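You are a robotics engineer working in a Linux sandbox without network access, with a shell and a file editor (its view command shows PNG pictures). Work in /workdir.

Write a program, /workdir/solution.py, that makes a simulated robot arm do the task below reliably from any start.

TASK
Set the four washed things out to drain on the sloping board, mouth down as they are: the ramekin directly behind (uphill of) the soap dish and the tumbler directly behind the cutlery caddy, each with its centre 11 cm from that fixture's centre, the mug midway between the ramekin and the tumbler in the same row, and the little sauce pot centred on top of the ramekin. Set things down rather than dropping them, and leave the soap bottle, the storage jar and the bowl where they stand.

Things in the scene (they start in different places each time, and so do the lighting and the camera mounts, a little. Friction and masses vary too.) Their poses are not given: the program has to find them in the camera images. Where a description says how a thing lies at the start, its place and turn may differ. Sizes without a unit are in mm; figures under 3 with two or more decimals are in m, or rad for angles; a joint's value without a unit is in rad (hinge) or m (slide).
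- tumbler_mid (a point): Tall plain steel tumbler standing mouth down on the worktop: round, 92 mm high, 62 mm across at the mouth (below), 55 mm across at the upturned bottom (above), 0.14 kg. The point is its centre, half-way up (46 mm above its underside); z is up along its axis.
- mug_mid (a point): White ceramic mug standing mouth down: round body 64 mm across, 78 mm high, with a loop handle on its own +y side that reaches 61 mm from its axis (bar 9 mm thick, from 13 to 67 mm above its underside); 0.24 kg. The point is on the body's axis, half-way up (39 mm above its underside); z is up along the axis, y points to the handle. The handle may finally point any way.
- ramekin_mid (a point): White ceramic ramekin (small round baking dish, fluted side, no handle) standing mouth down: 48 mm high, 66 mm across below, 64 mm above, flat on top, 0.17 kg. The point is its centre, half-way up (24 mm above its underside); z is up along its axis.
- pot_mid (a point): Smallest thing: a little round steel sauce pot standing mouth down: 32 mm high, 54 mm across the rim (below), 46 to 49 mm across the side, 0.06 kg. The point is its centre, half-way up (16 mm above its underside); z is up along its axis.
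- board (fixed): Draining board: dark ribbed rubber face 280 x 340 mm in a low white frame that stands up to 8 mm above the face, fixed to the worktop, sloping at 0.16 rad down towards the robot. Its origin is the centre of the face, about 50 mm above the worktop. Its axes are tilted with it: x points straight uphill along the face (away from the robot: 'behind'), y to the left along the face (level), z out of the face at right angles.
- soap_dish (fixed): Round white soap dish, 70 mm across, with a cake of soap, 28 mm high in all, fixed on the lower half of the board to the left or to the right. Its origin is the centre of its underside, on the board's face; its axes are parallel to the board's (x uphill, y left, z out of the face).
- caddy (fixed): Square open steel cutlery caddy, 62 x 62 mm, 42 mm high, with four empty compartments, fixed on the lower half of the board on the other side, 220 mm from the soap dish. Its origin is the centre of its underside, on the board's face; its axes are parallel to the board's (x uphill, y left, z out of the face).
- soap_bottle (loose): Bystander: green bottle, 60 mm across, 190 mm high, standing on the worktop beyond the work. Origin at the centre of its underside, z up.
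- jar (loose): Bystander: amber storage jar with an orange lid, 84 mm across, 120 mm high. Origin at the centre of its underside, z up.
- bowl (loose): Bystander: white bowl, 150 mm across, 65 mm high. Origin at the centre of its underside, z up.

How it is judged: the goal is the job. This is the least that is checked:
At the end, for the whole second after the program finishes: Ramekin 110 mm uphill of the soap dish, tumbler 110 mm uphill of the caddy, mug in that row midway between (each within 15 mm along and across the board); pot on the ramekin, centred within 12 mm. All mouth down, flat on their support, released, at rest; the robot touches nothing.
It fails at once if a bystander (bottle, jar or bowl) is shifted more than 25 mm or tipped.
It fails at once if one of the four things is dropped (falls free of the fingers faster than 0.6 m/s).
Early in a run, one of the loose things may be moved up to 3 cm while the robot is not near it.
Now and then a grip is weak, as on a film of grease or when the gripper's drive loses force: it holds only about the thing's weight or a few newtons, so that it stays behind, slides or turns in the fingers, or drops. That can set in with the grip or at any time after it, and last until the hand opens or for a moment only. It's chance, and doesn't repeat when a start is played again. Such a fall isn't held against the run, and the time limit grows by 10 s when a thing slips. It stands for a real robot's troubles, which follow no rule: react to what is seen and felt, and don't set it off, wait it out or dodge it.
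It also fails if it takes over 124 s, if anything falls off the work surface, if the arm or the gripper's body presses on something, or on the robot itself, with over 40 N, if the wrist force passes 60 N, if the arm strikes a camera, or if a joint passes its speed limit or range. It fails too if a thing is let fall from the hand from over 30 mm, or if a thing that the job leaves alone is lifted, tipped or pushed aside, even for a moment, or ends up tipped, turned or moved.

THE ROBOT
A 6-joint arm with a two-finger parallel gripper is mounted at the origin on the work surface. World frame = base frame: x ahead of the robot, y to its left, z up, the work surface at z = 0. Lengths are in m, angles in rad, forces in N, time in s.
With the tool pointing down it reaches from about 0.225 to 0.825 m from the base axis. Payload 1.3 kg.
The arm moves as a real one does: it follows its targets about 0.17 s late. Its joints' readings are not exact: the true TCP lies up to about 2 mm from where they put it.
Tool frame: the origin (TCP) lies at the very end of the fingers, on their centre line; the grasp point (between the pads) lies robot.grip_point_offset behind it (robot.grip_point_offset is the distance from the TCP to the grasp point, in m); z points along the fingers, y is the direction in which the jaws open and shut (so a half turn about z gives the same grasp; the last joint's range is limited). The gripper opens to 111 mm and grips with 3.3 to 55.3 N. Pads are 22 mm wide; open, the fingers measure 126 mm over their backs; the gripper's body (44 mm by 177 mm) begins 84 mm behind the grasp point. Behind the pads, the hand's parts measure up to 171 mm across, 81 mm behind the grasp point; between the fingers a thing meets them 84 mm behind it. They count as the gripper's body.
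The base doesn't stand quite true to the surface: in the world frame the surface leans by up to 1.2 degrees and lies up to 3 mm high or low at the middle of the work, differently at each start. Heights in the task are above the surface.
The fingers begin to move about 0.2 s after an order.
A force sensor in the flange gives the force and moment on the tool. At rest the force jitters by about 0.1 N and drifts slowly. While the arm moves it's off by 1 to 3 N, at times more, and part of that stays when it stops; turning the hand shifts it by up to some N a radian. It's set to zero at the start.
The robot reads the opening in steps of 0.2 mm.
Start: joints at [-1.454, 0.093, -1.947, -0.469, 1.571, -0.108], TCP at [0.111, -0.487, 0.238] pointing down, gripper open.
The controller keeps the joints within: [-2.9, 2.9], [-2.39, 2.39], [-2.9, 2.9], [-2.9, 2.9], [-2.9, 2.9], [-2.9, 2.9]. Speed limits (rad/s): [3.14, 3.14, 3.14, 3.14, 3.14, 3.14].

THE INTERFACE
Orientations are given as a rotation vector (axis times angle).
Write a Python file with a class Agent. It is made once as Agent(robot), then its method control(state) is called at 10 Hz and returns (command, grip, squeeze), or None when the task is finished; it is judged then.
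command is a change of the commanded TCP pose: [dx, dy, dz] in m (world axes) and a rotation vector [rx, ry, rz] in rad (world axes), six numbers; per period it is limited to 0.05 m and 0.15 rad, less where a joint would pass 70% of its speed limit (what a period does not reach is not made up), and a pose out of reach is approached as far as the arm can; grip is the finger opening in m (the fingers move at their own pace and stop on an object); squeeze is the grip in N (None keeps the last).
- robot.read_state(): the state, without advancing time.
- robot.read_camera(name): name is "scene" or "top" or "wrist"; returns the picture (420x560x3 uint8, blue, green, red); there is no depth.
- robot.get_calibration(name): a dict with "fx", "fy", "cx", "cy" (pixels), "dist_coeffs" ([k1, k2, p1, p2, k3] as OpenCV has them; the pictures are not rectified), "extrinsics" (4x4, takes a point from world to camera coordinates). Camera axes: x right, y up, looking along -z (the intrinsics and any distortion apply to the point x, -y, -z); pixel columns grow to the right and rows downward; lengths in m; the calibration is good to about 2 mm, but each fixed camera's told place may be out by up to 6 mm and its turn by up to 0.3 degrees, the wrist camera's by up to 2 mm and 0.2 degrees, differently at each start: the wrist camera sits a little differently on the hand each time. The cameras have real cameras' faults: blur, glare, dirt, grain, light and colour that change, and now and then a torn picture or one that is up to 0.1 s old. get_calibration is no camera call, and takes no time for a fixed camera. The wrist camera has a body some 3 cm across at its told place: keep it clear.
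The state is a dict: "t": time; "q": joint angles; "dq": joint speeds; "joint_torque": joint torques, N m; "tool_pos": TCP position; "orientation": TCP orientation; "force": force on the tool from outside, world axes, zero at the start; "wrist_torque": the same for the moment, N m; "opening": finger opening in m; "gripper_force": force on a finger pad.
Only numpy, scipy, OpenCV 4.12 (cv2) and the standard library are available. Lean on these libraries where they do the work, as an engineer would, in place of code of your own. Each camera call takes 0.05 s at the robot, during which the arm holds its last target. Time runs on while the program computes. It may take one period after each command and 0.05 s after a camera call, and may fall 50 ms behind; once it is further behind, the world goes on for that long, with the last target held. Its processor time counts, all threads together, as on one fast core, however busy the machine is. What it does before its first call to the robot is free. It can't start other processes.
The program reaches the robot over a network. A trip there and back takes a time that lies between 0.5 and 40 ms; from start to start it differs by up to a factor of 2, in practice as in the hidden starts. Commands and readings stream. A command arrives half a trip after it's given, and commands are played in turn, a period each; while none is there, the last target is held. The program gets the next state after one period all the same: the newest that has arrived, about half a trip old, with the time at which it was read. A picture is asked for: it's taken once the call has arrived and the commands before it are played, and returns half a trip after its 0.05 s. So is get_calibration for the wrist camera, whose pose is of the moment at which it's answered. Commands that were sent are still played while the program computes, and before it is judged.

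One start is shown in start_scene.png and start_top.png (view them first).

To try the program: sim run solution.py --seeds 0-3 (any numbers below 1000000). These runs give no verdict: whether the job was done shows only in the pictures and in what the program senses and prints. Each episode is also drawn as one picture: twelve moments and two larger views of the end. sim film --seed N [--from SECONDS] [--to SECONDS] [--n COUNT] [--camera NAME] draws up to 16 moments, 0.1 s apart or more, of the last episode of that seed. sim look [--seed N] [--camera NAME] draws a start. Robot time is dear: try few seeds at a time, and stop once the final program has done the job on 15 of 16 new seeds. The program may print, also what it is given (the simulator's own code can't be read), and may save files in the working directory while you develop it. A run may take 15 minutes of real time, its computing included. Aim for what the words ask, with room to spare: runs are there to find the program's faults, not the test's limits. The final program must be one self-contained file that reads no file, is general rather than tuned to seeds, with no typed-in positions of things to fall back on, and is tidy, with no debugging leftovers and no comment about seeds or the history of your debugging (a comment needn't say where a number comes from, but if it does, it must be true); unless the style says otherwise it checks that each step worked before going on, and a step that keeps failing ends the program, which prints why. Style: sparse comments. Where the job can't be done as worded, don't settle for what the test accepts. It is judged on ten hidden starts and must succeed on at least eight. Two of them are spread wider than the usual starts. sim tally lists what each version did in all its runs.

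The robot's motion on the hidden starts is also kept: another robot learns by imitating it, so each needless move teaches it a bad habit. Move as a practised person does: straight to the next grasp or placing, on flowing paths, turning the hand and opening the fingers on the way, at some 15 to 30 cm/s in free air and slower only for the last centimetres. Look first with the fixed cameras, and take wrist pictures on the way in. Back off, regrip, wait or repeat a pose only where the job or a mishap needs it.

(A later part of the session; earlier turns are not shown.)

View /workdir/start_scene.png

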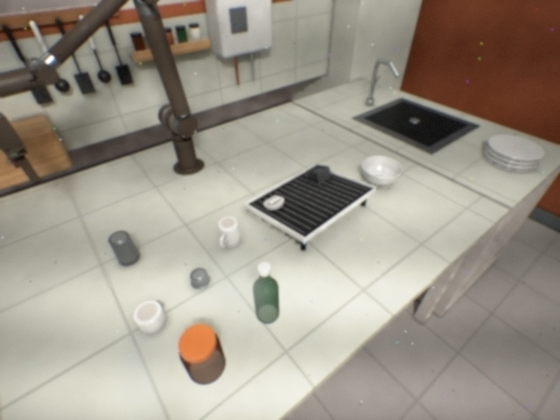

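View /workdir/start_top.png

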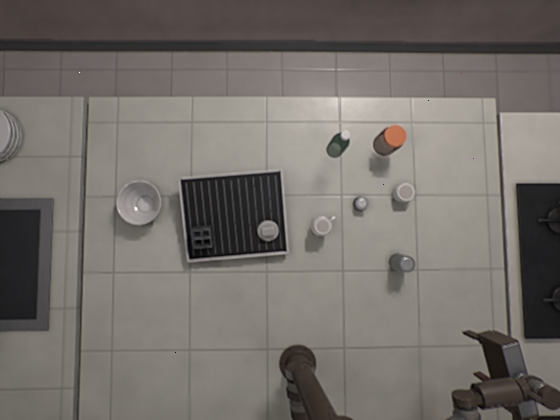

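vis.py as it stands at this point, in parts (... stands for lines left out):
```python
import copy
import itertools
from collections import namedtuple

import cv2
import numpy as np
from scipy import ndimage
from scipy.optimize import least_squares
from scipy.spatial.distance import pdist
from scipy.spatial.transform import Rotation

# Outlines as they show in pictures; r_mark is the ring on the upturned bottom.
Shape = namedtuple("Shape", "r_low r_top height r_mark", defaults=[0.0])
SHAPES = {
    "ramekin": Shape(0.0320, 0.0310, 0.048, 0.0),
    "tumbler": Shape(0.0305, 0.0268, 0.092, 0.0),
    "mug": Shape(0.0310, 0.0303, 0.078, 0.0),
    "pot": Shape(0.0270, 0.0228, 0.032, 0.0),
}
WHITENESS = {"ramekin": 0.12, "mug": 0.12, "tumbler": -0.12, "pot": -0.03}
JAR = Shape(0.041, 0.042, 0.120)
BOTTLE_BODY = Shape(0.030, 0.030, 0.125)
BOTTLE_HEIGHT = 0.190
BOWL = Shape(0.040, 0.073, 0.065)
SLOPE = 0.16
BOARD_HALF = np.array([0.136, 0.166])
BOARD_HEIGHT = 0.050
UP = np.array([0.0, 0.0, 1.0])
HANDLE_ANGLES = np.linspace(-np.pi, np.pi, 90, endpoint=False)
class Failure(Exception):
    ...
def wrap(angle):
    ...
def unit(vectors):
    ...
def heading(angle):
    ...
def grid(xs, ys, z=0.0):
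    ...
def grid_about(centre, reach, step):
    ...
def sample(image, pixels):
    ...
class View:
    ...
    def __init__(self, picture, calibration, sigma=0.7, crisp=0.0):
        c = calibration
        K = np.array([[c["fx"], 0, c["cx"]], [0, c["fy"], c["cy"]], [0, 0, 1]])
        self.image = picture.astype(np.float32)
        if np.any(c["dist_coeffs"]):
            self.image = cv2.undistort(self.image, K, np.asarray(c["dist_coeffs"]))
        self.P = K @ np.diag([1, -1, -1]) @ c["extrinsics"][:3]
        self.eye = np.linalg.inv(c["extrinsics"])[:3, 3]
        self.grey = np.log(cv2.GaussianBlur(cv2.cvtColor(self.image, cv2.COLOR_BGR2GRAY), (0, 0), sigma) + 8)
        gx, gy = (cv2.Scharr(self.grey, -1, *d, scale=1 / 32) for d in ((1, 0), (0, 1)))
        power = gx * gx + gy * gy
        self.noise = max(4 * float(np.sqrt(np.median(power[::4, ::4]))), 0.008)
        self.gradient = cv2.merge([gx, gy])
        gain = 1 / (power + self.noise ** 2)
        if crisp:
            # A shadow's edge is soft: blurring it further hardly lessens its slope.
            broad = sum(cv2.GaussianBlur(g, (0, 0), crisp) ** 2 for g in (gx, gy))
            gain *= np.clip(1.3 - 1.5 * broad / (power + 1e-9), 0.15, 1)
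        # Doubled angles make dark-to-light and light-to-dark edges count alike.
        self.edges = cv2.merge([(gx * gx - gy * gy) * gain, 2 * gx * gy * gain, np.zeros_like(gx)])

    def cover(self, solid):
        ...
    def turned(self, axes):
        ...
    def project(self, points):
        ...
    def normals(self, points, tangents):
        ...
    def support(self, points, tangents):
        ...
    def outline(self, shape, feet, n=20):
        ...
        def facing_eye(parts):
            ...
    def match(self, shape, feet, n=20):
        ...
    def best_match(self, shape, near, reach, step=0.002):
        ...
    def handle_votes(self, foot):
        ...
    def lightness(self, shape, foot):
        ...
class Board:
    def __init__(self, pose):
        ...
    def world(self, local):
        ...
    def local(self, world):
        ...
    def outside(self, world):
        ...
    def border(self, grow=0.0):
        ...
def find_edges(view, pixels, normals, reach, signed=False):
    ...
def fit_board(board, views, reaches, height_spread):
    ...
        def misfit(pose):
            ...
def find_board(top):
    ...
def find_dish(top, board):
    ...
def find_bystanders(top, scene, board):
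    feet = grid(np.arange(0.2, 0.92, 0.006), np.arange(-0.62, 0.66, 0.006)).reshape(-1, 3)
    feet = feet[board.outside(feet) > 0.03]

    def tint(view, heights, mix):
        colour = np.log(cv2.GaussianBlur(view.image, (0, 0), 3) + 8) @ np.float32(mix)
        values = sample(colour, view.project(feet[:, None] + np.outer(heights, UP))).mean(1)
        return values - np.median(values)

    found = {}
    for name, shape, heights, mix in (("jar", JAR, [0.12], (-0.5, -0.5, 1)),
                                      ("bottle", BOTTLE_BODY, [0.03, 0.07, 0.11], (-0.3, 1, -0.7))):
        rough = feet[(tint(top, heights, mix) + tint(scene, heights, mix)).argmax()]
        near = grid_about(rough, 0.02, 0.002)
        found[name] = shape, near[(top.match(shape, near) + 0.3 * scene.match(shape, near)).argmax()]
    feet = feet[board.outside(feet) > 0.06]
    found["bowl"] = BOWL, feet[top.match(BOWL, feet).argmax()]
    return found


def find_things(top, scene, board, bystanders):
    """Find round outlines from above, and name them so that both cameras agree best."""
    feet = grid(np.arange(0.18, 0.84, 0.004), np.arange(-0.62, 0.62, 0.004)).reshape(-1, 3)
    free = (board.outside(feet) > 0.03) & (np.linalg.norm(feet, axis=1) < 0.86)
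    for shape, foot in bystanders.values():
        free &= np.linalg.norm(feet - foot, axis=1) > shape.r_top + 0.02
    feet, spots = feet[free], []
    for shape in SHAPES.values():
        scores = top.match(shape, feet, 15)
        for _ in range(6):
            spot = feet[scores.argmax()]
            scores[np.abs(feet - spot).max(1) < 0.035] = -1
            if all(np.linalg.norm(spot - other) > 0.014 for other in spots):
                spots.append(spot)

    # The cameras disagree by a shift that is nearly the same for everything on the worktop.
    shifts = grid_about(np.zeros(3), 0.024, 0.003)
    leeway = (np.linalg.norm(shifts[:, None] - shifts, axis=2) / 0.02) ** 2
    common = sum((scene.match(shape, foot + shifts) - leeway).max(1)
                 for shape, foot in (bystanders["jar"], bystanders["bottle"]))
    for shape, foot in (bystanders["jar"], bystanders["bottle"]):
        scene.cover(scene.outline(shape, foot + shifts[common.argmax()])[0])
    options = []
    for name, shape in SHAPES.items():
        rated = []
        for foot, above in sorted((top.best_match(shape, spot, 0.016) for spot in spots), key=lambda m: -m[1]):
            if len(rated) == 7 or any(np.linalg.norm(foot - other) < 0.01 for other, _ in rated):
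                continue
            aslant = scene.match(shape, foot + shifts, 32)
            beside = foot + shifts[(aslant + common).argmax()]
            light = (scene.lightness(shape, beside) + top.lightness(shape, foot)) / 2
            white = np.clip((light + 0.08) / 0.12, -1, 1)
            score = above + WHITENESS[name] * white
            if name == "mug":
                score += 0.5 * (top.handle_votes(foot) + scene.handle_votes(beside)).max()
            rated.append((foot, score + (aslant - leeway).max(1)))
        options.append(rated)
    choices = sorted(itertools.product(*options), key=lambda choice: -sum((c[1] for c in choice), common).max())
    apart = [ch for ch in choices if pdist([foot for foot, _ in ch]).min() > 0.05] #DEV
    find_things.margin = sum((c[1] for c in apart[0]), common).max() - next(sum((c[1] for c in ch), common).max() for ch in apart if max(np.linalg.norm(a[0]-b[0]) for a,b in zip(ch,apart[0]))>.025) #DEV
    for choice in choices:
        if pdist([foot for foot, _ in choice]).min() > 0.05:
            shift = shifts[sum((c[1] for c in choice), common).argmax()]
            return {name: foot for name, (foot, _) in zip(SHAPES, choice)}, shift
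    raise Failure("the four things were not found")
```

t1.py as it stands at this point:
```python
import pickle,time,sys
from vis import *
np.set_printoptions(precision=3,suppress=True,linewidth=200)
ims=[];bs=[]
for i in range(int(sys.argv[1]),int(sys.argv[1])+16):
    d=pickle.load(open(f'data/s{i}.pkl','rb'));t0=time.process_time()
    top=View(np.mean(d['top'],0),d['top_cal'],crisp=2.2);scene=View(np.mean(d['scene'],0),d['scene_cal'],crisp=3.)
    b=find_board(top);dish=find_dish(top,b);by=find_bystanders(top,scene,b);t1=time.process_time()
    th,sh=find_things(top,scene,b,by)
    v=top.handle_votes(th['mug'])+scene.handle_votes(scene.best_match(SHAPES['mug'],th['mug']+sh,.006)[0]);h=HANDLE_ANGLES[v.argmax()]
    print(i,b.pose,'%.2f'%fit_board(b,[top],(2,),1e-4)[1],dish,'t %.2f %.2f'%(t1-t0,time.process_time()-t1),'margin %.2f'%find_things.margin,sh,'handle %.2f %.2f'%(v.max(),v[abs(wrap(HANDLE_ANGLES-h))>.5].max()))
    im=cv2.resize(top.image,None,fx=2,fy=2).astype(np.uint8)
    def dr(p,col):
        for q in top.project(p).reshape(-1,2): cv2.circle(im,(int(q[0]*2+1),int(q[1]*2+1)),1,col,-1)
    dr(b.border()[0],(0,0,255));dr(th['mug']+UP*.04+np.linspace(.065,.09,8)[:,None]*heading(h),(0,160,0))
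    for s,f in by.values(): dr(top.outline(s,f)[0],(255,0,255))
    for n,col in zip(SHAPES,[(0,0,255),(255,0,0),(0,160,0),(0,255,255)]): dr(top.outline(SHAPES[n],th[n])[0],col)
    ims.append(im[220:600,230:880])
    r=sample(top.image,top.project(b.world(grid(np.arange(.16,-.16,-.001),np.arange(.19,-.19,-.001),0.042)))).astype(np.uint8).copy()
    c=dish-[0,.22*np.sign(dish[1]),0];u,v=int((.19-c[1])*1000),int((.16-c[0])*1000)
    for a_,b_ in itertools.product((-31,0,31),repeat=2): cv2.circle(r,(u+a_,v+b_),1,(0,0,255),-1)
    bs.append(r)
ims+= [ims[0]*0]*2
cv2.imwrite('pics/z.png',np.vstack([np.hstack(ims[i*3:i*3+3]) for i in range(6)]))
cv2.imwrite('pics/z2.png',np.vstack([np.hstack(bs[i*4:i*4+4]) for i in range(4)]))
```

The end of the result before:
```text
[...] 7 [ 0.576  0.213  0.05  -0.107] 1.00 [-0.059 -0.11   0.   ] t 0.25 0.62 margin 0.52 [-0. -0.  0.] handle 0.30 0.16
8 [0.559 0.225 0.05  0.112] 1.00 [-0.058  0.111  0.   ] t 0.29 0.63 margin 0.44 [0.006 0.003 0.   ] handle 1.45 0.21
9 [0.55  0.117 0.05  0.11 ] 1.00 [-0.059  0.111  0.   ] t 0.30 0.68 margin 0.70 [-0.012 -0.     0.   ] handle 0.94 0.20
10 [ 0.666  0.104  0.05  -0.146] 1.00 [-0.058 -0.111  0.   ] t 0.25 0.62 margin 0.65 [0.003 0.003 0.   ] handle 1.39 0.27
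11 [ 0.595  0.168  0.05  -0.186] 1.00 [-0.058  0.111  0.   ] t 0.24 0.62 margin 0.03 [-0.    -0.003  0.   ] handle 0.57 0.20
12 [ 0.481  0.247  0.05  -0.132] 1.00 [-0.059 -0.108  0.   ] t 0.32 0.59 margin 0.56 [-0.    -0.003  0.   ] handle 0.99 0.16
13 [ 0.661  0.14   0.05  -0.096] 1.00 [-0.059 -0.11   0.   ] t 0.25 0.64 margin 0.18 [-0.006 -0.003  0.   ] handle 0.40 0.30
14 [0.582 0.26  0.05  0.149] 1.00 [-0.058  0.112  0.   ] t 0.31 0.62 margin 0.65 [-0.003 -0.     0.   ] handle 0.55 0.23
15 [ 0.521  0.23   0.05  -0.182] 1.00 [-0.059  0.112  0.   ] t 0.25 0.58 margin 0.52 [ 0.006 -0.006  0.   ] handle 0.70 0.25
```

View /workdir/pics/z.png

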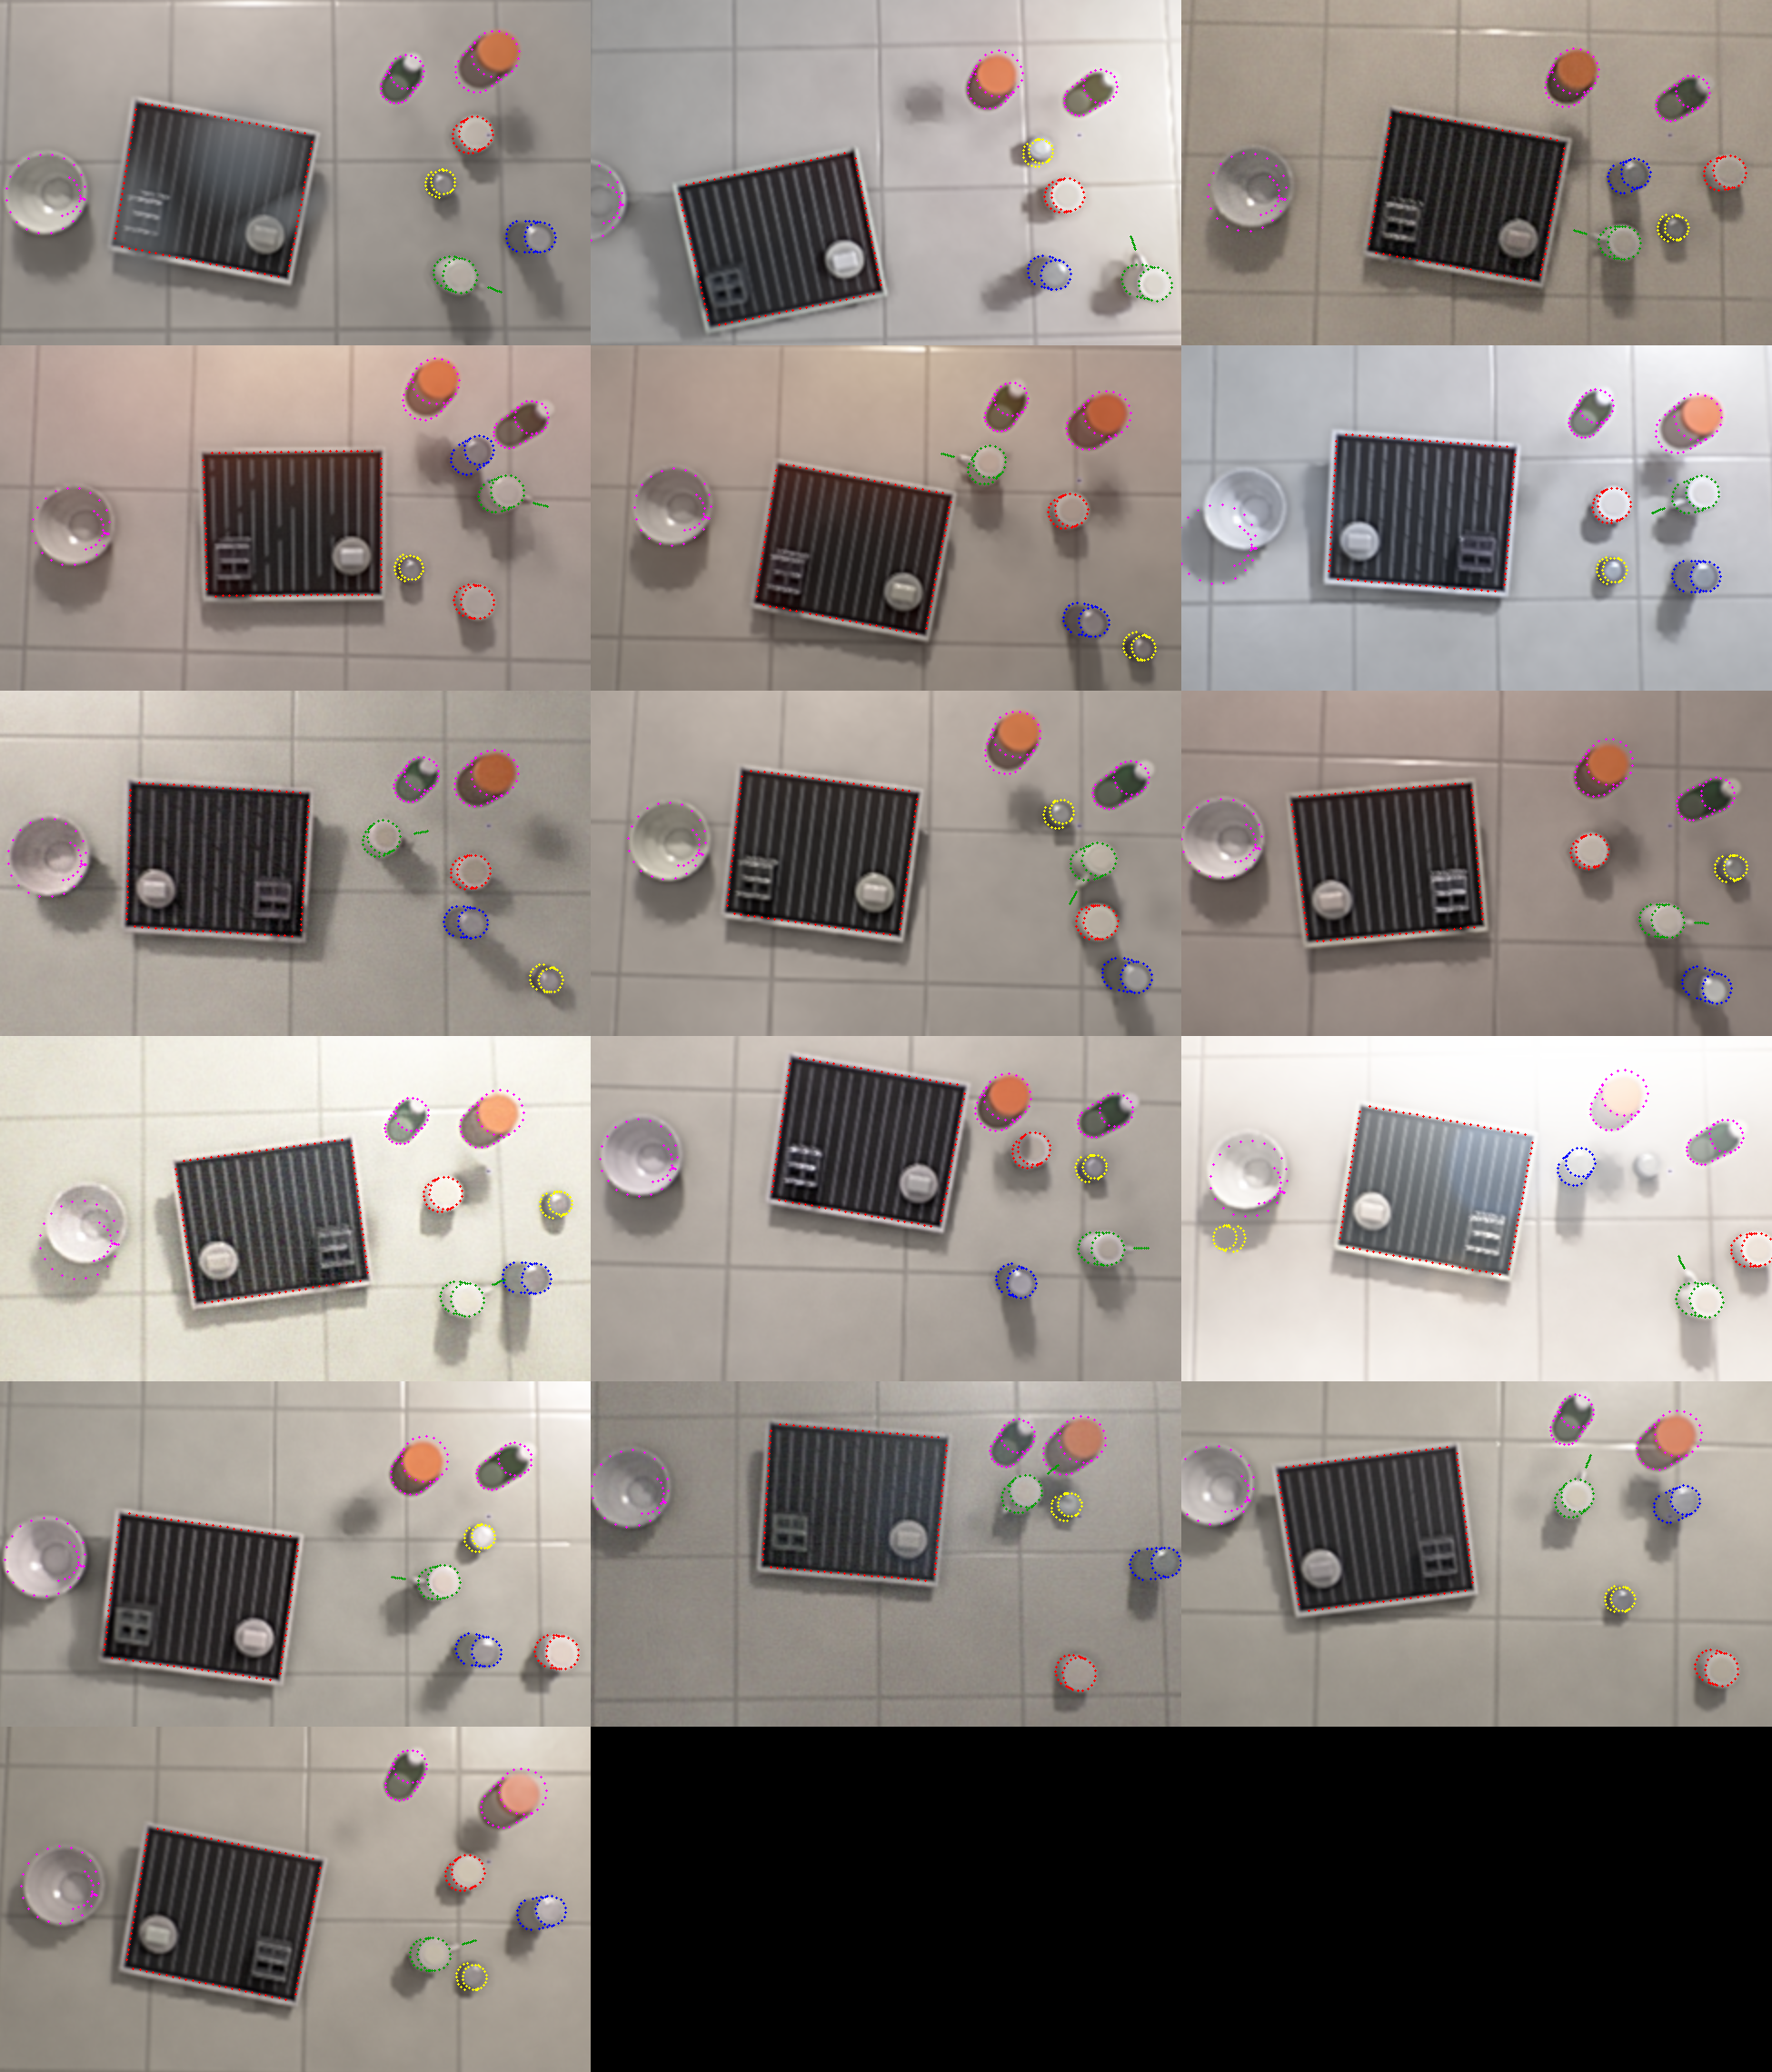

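```bash
cd /workdir; python3 - <<'E'
s=open('vis.py').read()
s=s.replace("self.grey = np.log(cv2.GaussianBlur(cv2.cvtColor(self.image, cv2.COLOR_BGR2GRAY), (0, 0), sigma) + 8)","grey = cv2.transform(self.image, np.float32([[0.35, 0.45, 0.2]]))\n        self.grey = np.log(cv2.GaussianBlur(grey, (0, 0), sigma) + 8)")
s=s.replace('''    found["bowl"] = BOWL, feet[top.match(BOWL, feet).argmax()]''','''    feet = feet[np.argsort(top.match(BOWL, feet, 15))[-300:]]
    found["bowl"] = BOWL, feet[(top.match(BOWL, feet, 40) + 0.5 * scene.match(BOWL, feet, 40)).argmax()]''')
a=s.index('def find_things');b=s.index('    # The cameras disagree')
s=s[:a]+'''def likely_spots(top, scene, shape, feet, free, count):
    """The best separate places for a shape on a grid of feet, by both fixed cameras."""
    above, aslant = np.full((2,) + free.shape, -1.0)
    above[free] = top.match(shape, feet[free], 15)
    worth = ndimage.maximum_filter(above >= np.percentile(above[free], 97), 7)
    aslant[worth] = scene.match(shape, feet[worth], 15)
    scores = above + ndimage.maximum_filter(aslant, 7)
    for _ in range(count):
        spot = feet.reshape(-1, 3)[scores.argmax()]
        scores[np.abs(feet - spot).max(-1) < 0.03] = -3
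        yield top.best_match(shape, spot, 0.004)


def free_worktop(board, bystanders):
    feet = grid(np.arange(0.18, 0.84, 0.004), np.arange(-0.62, 0.62, 0.004))
    free = (board.outside(feet) > 0.03) & (np.linalg.norm(feet, axis=-1) < 0.86)
    for shape, foot in bystanders:
        free &= np.linalg.norm(feet - foot, axis=-1) > shape.r_top + 0.02
    return feet, free


def find_things(top, scene, board, bystanders):
    """Find round outlines on the worktop, and name them so that both cameras agree best."""
    feet, free = free_worktop(board, bystanders.values())
'''+s[b:]
a=s.index("        for foot, above in sorted(");b=s.index("            aslant = scene.match(shape, foot + shifts, 32)")
s=s[:a]+"        for foot, above in likely_spots(top, scene, shape, feet, free, 6):\n"+s[b:]
open('vis.py','w').write(s)
E
OMP_NUM_THREADS=1 python3 t1.py 0 | cut -c1-3,55-
cat > ctl.py <<'E'


PERIOD = 0.1
SQUEEZE = 30.0
FLIP = Rotation.from_rotvec([np.pi, 0, 0])
GRIP_HEIGHT = {"ramekin": 0.014, "tumbler": 0.044, "mug": 0.034, "pot": 0.008}
GRIP_WIDTH = {"ramekin": 0.065, "tumbler": 0.058, "mug": 0.064, "pot": 0.048}
ROW_BEHIND = 0.110
FIXTURES_APART = 0.220
MARGIN = 0.025
SEEN = 0.36
MAX_TRIES = 4


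class Mishap(Exception):
    pass


def pose_of(position, normal, yaw):
    """A hand pose: position, tilt (a level rotation vector) and yaw. The hand's z axis points up the fingers."""
    tilt = unit(np.cross(UP, normal)) * np.arccos(np.clip(normal[2], -1, 1))
    return np.r_[position, tilt[:2], yaw]


def rotation_of(pose):
    return Rotation.from_rotvec(pose[..., 3:] * [1, 1, 0]) * Rotation.from_rotvec(pose[..., 3:] * UP)


def raised(pose, height):
    return pose + np.r_[rotation_of(pose).apply(UP) * height, 0, 0, 0]


def offset_from(pose, point):
    """How far a point lies beside and above a pose."""
    x, y, z = rotation_of(pose).inv().apply(point[:3] - pose[:3])
    return np.hypot(x, y), z


def hand_discs(opening):
    """Undersides of fingers, body and camera as level discs (x, y, z, radius) in the hand's frame."""
    half = opening / 2
    discs = [(0, 0, 0.092, 0.028), (0.04, 0.01, 0.14, 0.03), (0.076, 0.022, 0.145, 0.025)]
    for side in (-1, 1):
        discs += [(0, side * (half + 0.001), 0, 0.011), (0, side * (half + 0.007), 0.025, 0.013),
                  (0, side * (half + 0.016), 0.055, 0.015), (0, side * 0.035, 0.092, 0.028),
                  (0, side * 0.066, 0.092, 0.029)]
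    return np.array(discs)


class Obstacles:
    """The board, and upright columns given by their top discs (x, y, z, radius)."""

    def __init__(self, board, columns):
        self.board, self.columns = board, np.array(columns)

    def gaps(self, poses, discs):
        points = np.einsum("nij,kj->nki", rotation_of(poses).as_matrix(), discs[:, :3]) + poses[:, None, :3]
        apart = points[:, :, None] - self.columns[:, :3]
        beside = np.dstack([np.hypot(apart[..., 0], apart[..., 1]) - self.columns[:, 3],
                            self.board.outside(points) - 0.013])
        above = np.dstack([apart[..., 2], self.board.local(points)[..., 2] - 0.008])
        return beside - discs[:, 3:], above

    def crowding(self, poses, discs):
        return np.exp(-np.maximum(*self.gaps(poses, discs)).min(1) / 0.012).sum(1)

    def best_turn(self, pose, discs, usual, handle=None):
        """The pose at the yaw that gives the most room for the least turning, and its cost."""
        yaws = pose[5] + np.arange(-50, 51) * 0.08
        yaws = yaws[np.abs(yaws - np.arctan2(pose[1], pose[0])) < 2.1]
        poses = np.c_[np.tile(pose[:5], (len(yaws), 1)), yaws]
        cost = 3 * self.crowding(poses, discs) + 0.25 * np.abs(yaws - pose[5]) + 0.2 * (yaws - usual) ** 2
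        if handle is not None:
            cost += (wrap(2 * (yaws - handle)) / 2 / 0.5) ** 4
        return poses[cost.argmin()], cost.min()

    def arc(self, start, goal, discs):
        """The lowest arch between two poses that clears everything."""
        share = np.linspace(0, 1, 31)
        poses = start + share[:, None] * (goal - start)
        beside, above = self.gaps(poses, discs)
        heights = poses[:, 2] + np.where(beside < MARGIN, MARGIN - above, 0).max((1, 2)).clip(0)
        corners = np.sort(ConvexHull(np.c_[np.r_[share, 0, 1], np.r_[heights, -1, -1]]).vertices)[:-2]
        poses[:, 2] = np.interp(share, share[corners], heights[corners])
        return poses


def timed(start, legs):
    """One pose per period along (pose, speed) legs, with the corners rounded."""
    poses = np.array([start] + [pose for pose, _ in legs])
    moves = np.diff(poses, axis=0)
    spans = np.maximum(np.linalg.norm(moves[:, :3], axis=1) / [speed for _, speed in legs],
                       np.linalg.norm(moves[:, 3:], axis=1) / 1.1)
    times = np.r_[0, np.cumsum(spans + 1e-6)]
    fine = np.arange(-0.2, times[-1] + 0.3, PERIOD / 5)
    path = np.stack([np.interp(fine, times, column) for column in poses.T], 1)
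    path = ndimage.gaussian_filter1d(path, 6, axis=0, mode="nearest", truncate=2.5)[::5]
    path[-1] = poses[-1]
    return list(path)


class Thing:
    def __init__(self, name, shape, foot, axes=np.eye(3)):
        self.name, self.shape, self.foot, self.axes = name, shape, foot, axes
        self.handle_votes = None
        self.placed = False
        self.tries = 0

    @property
    def handle(self):
        if self.handle_votes is None:
            return None
        x, y, _ = self.axes @ heading(HANDLE_ANGLES[self.handle_votes.argmax()])
        return np.arctan2(y, x)

    def columns(self):
        height = BOTTLE_HEIGHT if self.name == "bottle" else self.shape.height
        radius = max(self.shape[:2]) + 0.001
        lean = np.hypot(*self.axes[:2, 2])
        x, y, z = self.foot + self.axes[:, 2] * height / 2
        columns = [(x, y, z + height / 2 + lean * radius, radius + lean * height / 2)]
        if self.handle is not None:
            columns.append((*([x, y, z + 0.03] + 0.047 * heading(self.handle)), 0.015))
        return columns


def fit_thing(view, shape, near, reach, rises):
    """The foot of a thing in a wrist view, its height told by its apparent size."""
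    foot = view.best_match(shape, near, reach, 0.0025)[0] if reach else near
    ray = foot + UP * shape.height - view.eye
    ray /= ray[2]
    for levels, span, step in ((rises, 0.003, 0.0015), (np.linspace(-0.002, 0.002, 5), 0.001, 0.0005)):
        feet = np.vstack([grid_about(foot + ray * level, span, step) for level in levels])
        scores = view.match(shape, feet, 40)
        best = (scores - 0.03 * ((feet[:, 2] - near[2]) / 0.01) ** 2).argmax()
        foot = feet[best]
    return foot, float(scores[best])


class Agent:
    def __init__(self, robot):
        cv2.setNumThreads(1)
        self.robot = robot
        self.states = deque(maxlen=12)
        self.script = self.run()

    def control(self, state):
        self.states.append(state)
        try:
            return next(self.script, None)
        except Failure as reason:
            print(f"Stopped: {reason}.")
            return None

    # Sensing

    @property
    def state(self):
        return self.states[-1]

    @property
    def tcp(self):
        return self.state["tool_pos"]

    @property
    def hand(self):
        return (Rotation.from_rotvec(self.state["orientation"]) * FLIP).as_matrix()

    def push(self):
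        """The recent rise of the force along the fingers."""
        along = np.array([s["force"] for s in self.states]) @ self.hand[:, 2]
        return along[-1] - np.median(along)

    def fixed_view(self, name, count=1):
        picture = np.mean([self.robot.read_camera(name) for _ in range(count)], 0, dtype=np.float32)
        self.keep(name, picture, self.calibration[name]) #DEV
        return View(picture, self.calibration[name], crisp=2.2 if name == "top" else 3.0)

    def wrist_view(self):
        """A wrist picture, placed where the hand was when it was exposed."""
        picture = self.robot.read_camera("wrist")
        self.states.append(self.robot.read_state())
        states = list({s["t"]: s for s in self.states}.values())
        times = [s["t"] for s in states]
        moment = max(times[-1] - 0.05, times[0])
        tool = np.eye(4)
        tool[:3, :3] = Slerp(times, Rotation.from_rotvec([s["orientation"] for s in states]))(moment).as_matrix()
        tool[:3, 3] = [np.interp(moment, times, axis) for axis in np.transpose([s["tool_pos"] for s in states])]
        view = View(picture, {**self.calibration["wrist"], "extrinsics": self.mount @ np.linalg.inv(tool)}, sigma=1.2)
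        self.keep("wrist", picture, {**self.calibration["wrist"], "extrinsics": self.mount @ np.linalg.inv(tool)}) #DEV
        view.tcp, view.hand = tool[:3, 3], tool[:3, :3] * [1, -1, -1]
        half = self.state["opening"] / 2
        solids = [list(itertools.product((-0.022, 0.022), (-0.089, 0.089), (0.094, 0.125)))]
        for side in (-1, 1):
            profile = ((half, 0), (half + 0.008, 0), (half, 0.09), (half + 0.028, 0.09))
            solids.append([(x, side * y, z) for x in (-0.011, 0.011) for y, z in profile])
        for solid in solids:
            view.cover(np.array(solid) @ view.hand.T + view.tcp)
        return view

    def first_look(self):
        self.calibration = {name: self.robot.get_calibration(name) for name in ("top", "scene")}
        top, scene = self.fixed_view("top", 3), self.fixed_view("scene", 2)
        self.board = self.top_board = find_board(top)
        self.dish = find_dish(top, self.board)
        self.caddy = self.dish - [0, np.sign(self.dish[1]) * FIXTURES_APART, 0]
        bystanders = find_bystanders(top, scene, self.board)
        feet, self.scene_shift = find_things(top, scene, self.board, bystanders)
        self.bystanders = [Thing(name, *found) for name, found in bystanders.items()]
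        self.things = {name: Thing(name, SHAPES[name], foot) for name, foot in feet.items()}
        beside = scene.best_match(SHAPES["mug"], feet["mug"] + self.scene_shift, 0.006)[0]
        self.things["mug"].handle_votes = top.handle_votes(feet["mug"]) + scene.handle_votes(beside)

        self.calibration["wrist"] = self.robot.get_calibration("wrist")
        self.states.append(self.robot.read_state())
        tool = np.eye(4)
        tool[:3, :3], tool[:3, 3] = self.hand * [1, -1, -1], self.tcp
        self.mount = self.calibration["wrist"]["extrinsics"] @ tool
        self.pose, self.grip = self.measured_pose(), self.state["opening"]
        self.note("first", self.board.pose, self.dish, feet, self.pose, "margin", find_things.margin) #DEV

    def measured_pose(self):
        pose = pose_of(self.tcp, self.hand[:, 2], 0)
        x, y, _ = rotation_of(pose).inv().apply(self.hand[:, 0])
        pose[5] = np.arctan2(y, x)
        return pose

    def survey(self, busy):
        """Check from above whether anything away from the hand has been moved."""
        top = self.fixed_view("top")
        error = self.top_board.origin - self.board.origin
        for thing in [*self.things.values(), *self.bystanders]:
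            if thing is busy or np.linalg.norm((thing.foot - self.tcp)[:2]) < 0.15:
                continue
            view, near = top.turned(thing.axes), (thing.foot + error) @ thing.axes
            stayed = view.best_match(thing.shape, near, 0.008)[1]
            foot, moved = view.best_match(thing.shape, near, 0.039, 0.003)
            if moved > max(0.4, stayed + 0.15):
                self.note("survey moved", thing.name, foot - near, stayed, moved) #DEV
                thing.foot, thing.placed = thing.axes @ foot - error, False

    def sight(self, view, thing, reach):
        """Update a standing thing from a wrist view, and say whether it was seen."""
        view = view.turned(thing.axes)
        foot, score = fit_thing(view, thing.shape, thing.foot @ thing.axes, reach, np.linspace(-0.012, 0.012, 9))
        self.note("sight", thing.name, thing.axes @ foot, "d", foot - thing.foot @ thing.axes, score); self.draw(view, thing.shape, foot) #DEV
        if score < SEEN:
            return False
        thing.foot = thing.axes @ foot
        if thing.name == "mug":
            thing.handle_votes = 0.7 * thing.handle_votes + 2 * view.handle_votes(foot)
            self.note("handle", thing.handle, thing.handle_votes.max()) #DEV
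        return True

    def sight_held(self, view, thing):
        """Update the held thing's foot in the hand's frame, and return how far it has slid down."""
        base = view.tcp @ view.hand
        view = view.turned(view.hand)
        slid = np.arange(0, thing.shape.height + self.held[2] + 0.004, 0.002)
        feet = np.vstack([grid_about(base + self.held - UP * d, 0.002, 0.001) for d in slid])
        near = feet[(view.match(thing.shape, feet, 32) + 2 * feet[:, 2]).argmax()]
        foot, score = fit_thing(view, thing.shape, near, 0, [0])
        self.note("held", thing.name, foot - base, score); self.draw(view, thing.shape, foot) #DEV
        if score < SEEN:
            return 0.0
        before, self.held = self.held, foot - base
        return before[2] - self.held[2]

    def sight_board(self, view):
        board, share = fit_board(self.board, [view], (14, 4), 0.004)
        self.note("board", board.pose, board.pose - self.board.pose, share); self.dots(view, board.border()[0]) #DEV
        if share > 0.25 and np.linalg.norm(board.origin - self.top_board.origin) < 0.025:
            self.board = board

    # Planning

    def slot(self, name):
        ramekin = self.things["ramekin"]
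        if name == "pot":
            under = self.board.local(ramekin.foot if ramekin.placed else self.slot("ramekin"))
            return self.board.world([*under[:2], ramekin.shape.height])
        below = {"ramekin": self.dish, "tumbler": self.caddy, "mug": (self.dish + self.caddy) / 2}[name]
        return self.board.world(below + [ROW_BEHIND, 0, 0])

    def obstacles(self, without=(), as_placed=()):
        columns = [(*self.board.world(self.dish + UP * 0.030), 0.037), (*self.board.world(self.caddy + UP * 0.047), 0.045)]
        for thing in [*self.things.values(), *self.bystanders]:
            if thing.name in as_placed:
                thing = Thing(thing.name, thing.shape, self.slot(thing.name), self.board.axes)
            if thing.name not in without:
                columns += thing.columns()
        return Obstacles(self.board, columns)

    def grasp_for(self, thing, yaw, obstacles, spares=(0.04, 0.024)):
        """The best grasp as (cost, pose, opening); the fingers open less where room is short."""
        normal = thing.axes[:, 2]
        pose = pose_of(thing.foot + normal * GRIP_HEIGHT[thing.name], normal, yaw)
        options = []
        for spare in spares:
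            opening = GRIP_WIDTH[thing.name] + spare
            turned, cost = obstacles.best_turn(pose, hand_discs(opening), self.board.pose[3], thing.handle)
            options.append((cost - 30 * spare, turned, opening))
        return min(options, key=lambda option: option[0])

    def next_thing(self):
        """The first of the order that gives the roomiest grasps and the lowest carries."""
        @functools.cache
        def cost(name, done):
            thing, obstacles = self.things[name], self.obstacles([name], done)
            tightness, grasp, _ = self.grasp_for(thing, self.board.pose[3], obstacles, [0.04])
            goal = np.r_[self.slot(name) + UP * GRIP_HEIGHT[name], grasp[3:]]
            arc = obstacles.arc(grasp, goal, np.array([(0, 0, -GRIP_HEIGHT[name], thing.shape.r_low)]))
            return tightness + 15 * arc[:, 2].mean()

        left = [name for name, thing in self.things.items() if not thing.placed]
        orders = [order for order in itertools.permutations(left)
                  if "pot" not in order or "ramekin" not in order[order.index("pot"):]]
        best = min(orders, key=lambda order: np.linalg.norm(self.things[order[0]].foot - self.tcp)
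                   + sum(cost(name, frozenset(order[:i])) for i, name in enumerate(order)))
        return self.things[best[0]]

    # Moving

    def command(self, pose):
        turn = (rotation_of(pose) * rotation_of(self.pose).inv()).as_rotvec()
        change, self.pose = np.r_[pose[:3] - self.pose[:3], turn], pose
        return change, self.grip, SQUEEZE

    def move(self, *legs):
        for pose in timed(self.pose, legs):
            yield self.command(pose)

    @staticmethod
    def steer(shift, wanted):
        """Ease the correction that is added to a planned path towards the wanted one."""
        limit = np.array([0.01, 0.01, 0.015, 0.02, 0.02, 0.07])
        return shift + np.clip(0.7 * (wanted - shift), -limit, limit)

    def reach(self, thing):
        """Bring the open fingers round a thing, correcting the path from wrist pictures."""
        others = self.obstacles([thing.name])
        _, planned, opening = self.grasp_for(thing, self.pose[5], others)
        top = thing.shape.height - GRIP_HEIGHT[thing.name]
        start = self.pose
        arc = self.obstacles().arc(raised(start, self.depth), raised(planned, top + 0.055), hand_discs(opening))
        path = timed(start, [(raised(start, self.depth), 0.18), *((pose, 0.27) for pose in arc),
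                             (raised(planned, top + 0.055), 0.2), (raised(planned, 0.015), 0.11), (planned, 0.06)])
        goal, shift, agreed, misses, pause = planned, np.zeros(6), 0, 0, 0
        for _ in range(len(path) + 40):
            if offset_from(start, self.pose)[1] >= self.depth - 0.005 or offset_from(start, self.pose)[0] > 0.02:
                self.grip = opening
            beside, above = offset_from(planned + shift, self.tcp)
            pause -= 1
            if beside < 0.025 and above < top + 0.09 and agreed < 2 and pause <= 0:
                if self.sight(self.wrist_view(), thing, 0.02 if agreed else 0.045):
                    before, goal = goal, self.grasp_for(thing, goal[5], others, [opening - GRIP_WIDTH[thing.name]])[1]
                    agreed = agreed + 1 if offset_from(before, goal)[0] < 0.006 else 1
                    pause = 4
                elif (misses := misses + 1) > 3:
                    raise Mishap("it is not where it was seen")
            if beside < 0.02 and above < top + 0.02 and self.push() > 9:
                raise Mishap("the fingers met something")
            shift = self.steer(shift, goal - planned)
            lined_up = agreed and offset_from(goal, self.tcp)[0] < 0.014 and abs(goal[5] - self.pose[5]) < 0.1
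            ahead = offset_from(planned, path[min(1, len(path) - 1)])
            if len(path) > 1 and (lined_up or ahead[0] > 0.005 or ahead[1] > min(top + 0.012, offset_from(planned, path[0])[1])):
                path.pop(0)
            if len(path) == 1 and agreed >= 2 and offset_from(goal, self.tcp)[0] < 0.004 and above < 0.008:
                self.depth = top + 0.02
                return goal
            yield self.command(path[0] + shift)
        raise Mishap("the hand did not get to it")

    def close(self, thing, pose):
        self.grip = 0.0
        yield self.command(pose)
        self.survey(thing)
        for _ in range(10):
            yield self.command(pose)
            if self.state["gripper_force"] > 0.6 * SQUEEZE:
                break
        self.note("closed", self.state["opening"], self.state["gripper_force"], self.tcp - pose[:3], pose[5]) #DEV
        if abs(self.state["opening"] - GRIP_WIDTH[thing.name]) > 0.007:
            raise Mishap("the fingers did not close on its sides")
        if self.state["gripper_force"] < 0.6 * SQUEEZE:
            raise Mishap("the grip is weak")
        view = self.wrist_view()
        thing.foot = thing.foot - view.hand[:, 1] * ((thing.foot - view.tcp) @ view.hand[:, 1])
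        self.sight(view, thing, 0.005)
        self.held = (thing.foot - view.tcp) @ view.hand
        self.note("held0", self.held) #DEV

    def carry(self, thing):
        """Lift the held thing over to its place, and lower it until the support is felt."""
        start, width, normal = self.pose, self.state["opening"], self.board.axes[:, 2]
        discs = [*hand_discs(width + 0.024), (*self.held, thing.shape.r_low)]
        if thing.handle is not None:
            handle = heading(thing.handle - start[5])
            discs.append((*(self.held + 0.047 * handle + 0.013 * UP), 0.015))
        discs = np.array(discs)
        ignored = [thing.name, "ramekin"] if thing.name == "pot" else [thing.name, "pot"]
        full_row = self.obstacles(ignored, [name for name, other in self.things.items() if not other.placed])
        rough = pose_of(self.slot(thing.name) - normal * self.held[2], normal, start[5])
        turned = full_row.best_turn(rough, discs, self.board.pose[3])[0]

        def target():
            return np.r_[self.slot(thing.name) - rotation_of(turned).apply(self.held), turned[3:]]

        planned = target()
        arc = self.obstacles([thing.name]).arc(raised(start, 0.05), raised(planned, 0.045), discs)
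        path = timed(start, [(raised(start, 0.05), 0.13), *((pose, 0.25) for pose in arc), (raised(planned, 0.045), 0.18),
                             (raised(planned, 0.008), 0.08), (raised(planned, -0.018), 0.025)])
        shift, looks = np.zeros(6), 0
        for pose in path + path[-1:] * 3:
            shift = self.steer(shift, target() - planned)
            yield self.command(pose + shift)
            if self.state["opening"] < width - 0.008:
                raise Mishap("it slipped out of the fingers")
            beside, above = offset_from(target(), self.tcp)
            if looks >= 2 and self.push() > (3 if above < 0.008 else 6):
                break
            if looks == 0 and offset_from(start, self.tcp)[1] > 0.008:
                looks = 1
                if self.sight_held(self.wrist_view(), thing) > 0.006:
                    yield from self.move((raised(start, -self.held[2] - GRIP_HEIGHT[thing.name]), 0.15))
                    raise Mishap("it slid in the fingers")
            elif beside < 0.025 and (looks == 1 or looks == 2 and above < 0.022):
                looks += 1
                view = self.wrist_view()
                self.sight_held(view, thing)
                self.sight_board(view)
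        else:
            self.note("NO CONTACT") #DEV
        self.note("contact", offset_from(target(), self.tcp), self.push(), "peak", arc[:, 2].max() + self.held[2], turned[5]) #DEV
        thing.foot, thing.axes = self.tcp + self.hand @ self.held, self.board.axes
        if thing.handle is not None:
            thing.handle_votes = heading(HANDLE_ANGLES) @ (self.hand @ handle @ thing.axes)

    def release(self, thing):
        self.grip = GRIP_WIDTH[thing.name] + 0.024
        pose = raised(self.pose, max(offset_from(self.pose, self.tcp)[1] - 0.002, 0))
        for _ in range(12):
            yield self.command(pose)
            if self.state["opening"] > self.grip - 0.012:
                return
        raise Failure("the fingers do not open")

    def check_placed(self, thing):
        view = self.wrist_view()
        self.sight_board(view)
        if not (self.sight(view, thing, 0.015) or self.sight(self.wrist_view(), thing, 0.03)):
            raise Mishap("it is not standing where it was set down")
        miss = np.abs((thing.foot - self.slot(thing.name)) @ self.board.axes)[:2].max()
        self.note("PLACED", thing.name, (thing.foot - self.slot(thing.name)) @ self.board.axes) #DEV
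        thing.placed = miss < (0.006 if thing.name == "pot" else 0.009)

    def recover(self, thing):
        self.grip = 0.11
        yield from self.move((raised(self.pose, 0.06), 0.15))
        for _ in range(10): yield self.command(self.pose)
        self.wrist_view()
        self.depth = 0

    def run(self):
        self.first_look()
        self.depth = 0.0
        while not all(thing.placed for thing in self.things.values()):
            thing = self.next_thing()
            thing.tries += 1
            if thing.tries > 2:
                raise Failure(f"the {thing.name} could not be placed")
            try:
                grasp = yield from self.reach(thing)
                yield from self.close(thing, grasp)
                yield from self.carry(thing)
                yield from self.release(thing)
                self.check_placed(thing)
                self.survey(thing)
            except Mishap as reason:
                print(f"Trouble with the {thing.name}: {reason}.")
                yield from self.recover(thing)
        yield from self.move((raised(self.pose, self.depth + 0.03), 0.18))
        print("Done.")
E
cat > dev_tail.py <<'E'

import pickle, time
_A=Agent
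class Agent(_A):
    def __init__(s,r):
        super().__init__(r); s.pics=[]; s.log=[]; s.notes=[]
    def note(s,*a):
        def f(x):
            if isinstance(x,dict): return ' '.join(k+f(v) for k,v in x.items())
            if isinstance(x,(np.ndarray,tuple,list)): return '['+' '.join('%.1f'%(v*1e3) for v in x)+']'
            return x if isinstance(x,str) else '%.3f'%x
        s.notes.append('%.2f '%s.state['t']+' '.join(map(f,a)))
    def keep(s,n,p,c): s.pics.append(dict(cam=n,im=p.round().astype(np.uint8),cal=c,t=s.state['t'],dots=[],st=s.state,fits=[]))
    def dots(s,v,p): s.pics[-1]['dots'].append(v.project(p).reshape(-1,2))
    def draw(s,v,shape,foot): s.dots(v,v.outline(shape,foot,30)[0]); s.pics[-1]['fits'].append((tuple(shape),foot,v.P,v.eye))
    def control(s,st):
        try: c=super().control(st)
        except Exception:
            import traceback; print(traceback.format_exc()); c=None
        s.log.append((st,getattr(s,'pose',None),getattr(s,'grip',None)))
        if c is None:
            s.fixed_view('scene'); s.fixed_view('top'); s.wrist_view()
            n='data/r%d.pkl'%(time.time()*1000%1e9); pickle.dump((s.log,s.pics,s.notes),open(n,'wb')); print('FILE',n)
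        return c
E
cat > build.sh <<'E'
cat vis.py ctl.py > full.py; cat full.py dev_tail.py > dev.py
E
cat > go.py <<'E'
import subprocess,sys,re,os
o=subprocess.run(['sim','run',sys.argv[2] if len(sys.argv)>2 else 'dev.py','--seeds',sys.argv[1]],capture_output=True,text=True)
for l in (o.stdout+o.stderr).splitlines():
    m=re.match(r'seed (\d+):',l)
    if m: seed=m[1]
    if 'FILE' in l: os.rename(l.split()[-1],f'data/run{seed}.pkl')
    elif 'printed:' not in l: print(l.replace('(forces smoothed over 0.04 s; joint_speed as a share of its limit)',''))
E
cat > show.py <<'E'
import pickle,sys,cv2,numpy as np
log,pics,notes=pickle.load(open(f'data/run{sys.argv[1]}.pkl','rb'))
a,b=(float(sys.argv[2]),float(sys.argv[3])) if len(sys.argv)>3 else (0,999)
print('\n'.join(n for n in notes if a<=float(n.split()[0])<=b))
np.set_printoptions(precision=1,suppress=True,linewidth=200,floatmode='fixed')
if 'log' in sys.argv:
    for s,p,g in log:
        if a<=s['t']<=b: print('%.2f'%s['t'],p[:3]*1e3,s['tool_pos']*1e3,'F',s['force'],'%.0f %.1f %.1f'%(g*1e3,s['opening']*1e3,s['gripper_force']))
ims=[]
for p in pics:
    if (p['cam']=='wrist' or 'all' in sys.argv) and a<=p['t']<=b:
        im=cv2.convertScaleAbs(p['im'],alpha=max(1,120/p['im'].mean()))
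        for d in p['dots']:
            for q in np.clip(d,-9,999): cv2.circle(im,(int(round(q[0])),int(round(q[1]))),1,(0,0,255),-1)
        if p['cam']=='wrist' and 'all' not in sys.argv: im=im[70:360,140:480].copy()
        cv2.putText(im,'%.1f'%p['t'],(5,20),0,.7,(255,0,0),2);ims.append(im)
k=3 if 'all' in sys.argv else 5
ims+=[ims[0]*0]*(-len(ims)%k)
cv2.imwrite('pics/z.png',np.vstack([np.hstack(ims[i:i+k]) for i in range(0,len(ims),k)]))
E
sed -i 's/^import itertools/import functools\nimport itertools/; s/import namedtuple/import deque, namedtuple/; s/import Rotation/import Rotation, Slerp/; s/^from scipy.spatial.distance/from scipy.spatial import ConvexHull\nfrom scipy.spatial.distance/' vis.py
sh build.sh; time python3 go.py 0; python3 show.py 0
```

```text
0 [.   ] t 0.34 0.74 margin 0.76 [-0.009 -0.003  0.   ] handle 0.68 0.16
1 [] t 0.30 0.54 margin 0.52 [ 0.009 -0.009  0.   ] handle 0.69 0.16
2 [.   ] t 0.22 0.58 margin 0.48 [-0.003  0.003  0.   ] handle 1.03 0.23
3 [] t 0.26 0.55 margin 0.76 [0.003 0.003 0.   ] handle 0.96 0.34
4 [.   ] t 0.21 0.51 margin 0.88 [-0.003 -0.     0.   ] handle 0.82 0.25
5 [ ] t 0.22 0.51 margin 0.73 [ 0.009 -0.006  0.   ] handle 0.93 0.28
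6 [.   ] t 0.21 0.58 margin 0.58 [-0.     0.003  0.   ] handle 0.36 0.17
7 [.   ] t 0.24 0.50 margin 0.50 [-0. -0.  0.] handle 0.29 0.17
8 [] t 0.22 0.54 margin 0.34 [0.006 0.003 0.   ] handle 1.45 0.20
9 [] t 0.24 0.54 margin 0.70 [-0.012 -0.     0.   ] handle 0.95 0.20
10 0.   ] t 0.23 0.54 margin 0.67 [0.003 0.003 0.   ] handle 1.40 0.26
11 0.   ] t 0.22 0.56 margin 0.45 [-0.    -0.003  0.   ] handle 0.54 0.21
12 0.   ] t 0.26 0.56 margin 0.53 [-0.    -0.003  0.   ] handle 0.99 0.16
13 0.   ] t 0.26 0.59 margin 0.09 [-0.006 -0.003  0.   ] handle 0.41 0.30
14  ] t 0.31 0.79 margin 0.55 [-0.003 -0.     0.   ] handle 0.63 0.23
15 0.   ] t 0.32 0.75 margin 0.52 [ 0.006 -0.006  0.   ] handle 0.70 0.24
seed 0: ran (19.57 s, 0.48 s of it while the program computed)
  peaks : {'wrist_N': 2.33, 'joint_speed': 0.19}
    Trouble with the tumbler: the hand did not get to it.
    Trouble with the tumbler: the hand did not get to it.
    Stopped: the tumbler could not be placed.
seed 0 drawn, picture: /workdir/pics/film_18_0.png
1 run
0.88 first [534.0 220.3 50.0 -194.8] [-61.0 -111.5 0.0] ramekin[638.0 -272.0 0.0] tumbler[444.0 -368.0 0.0] mug[376.0 -228.0 0.0] pot[548.0 -212.0 0.0] [111.0 -482.9 228.5 26.9 6.7 -1344.1] margin 0.741
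2.65 sight tumbler [438.9 -367.1 -7.0] d [-5.1 0.9 -7.0] 0.733
3.12 sight tumbler [437.4 -368.3 -4.0] d [-1.4 -1.2 3.0] 0.828
10.07 sight tumbler [438.1 -368.3 -2.0] d [0.7 0.0 2.0] 0.837
10.55 sight tumbler [438.1 -368.8 -2.0] d [0.0 -0.5 0.0] 0.800

real	0m19.806s
user	0m0.076s
sys	0m0.013s
```

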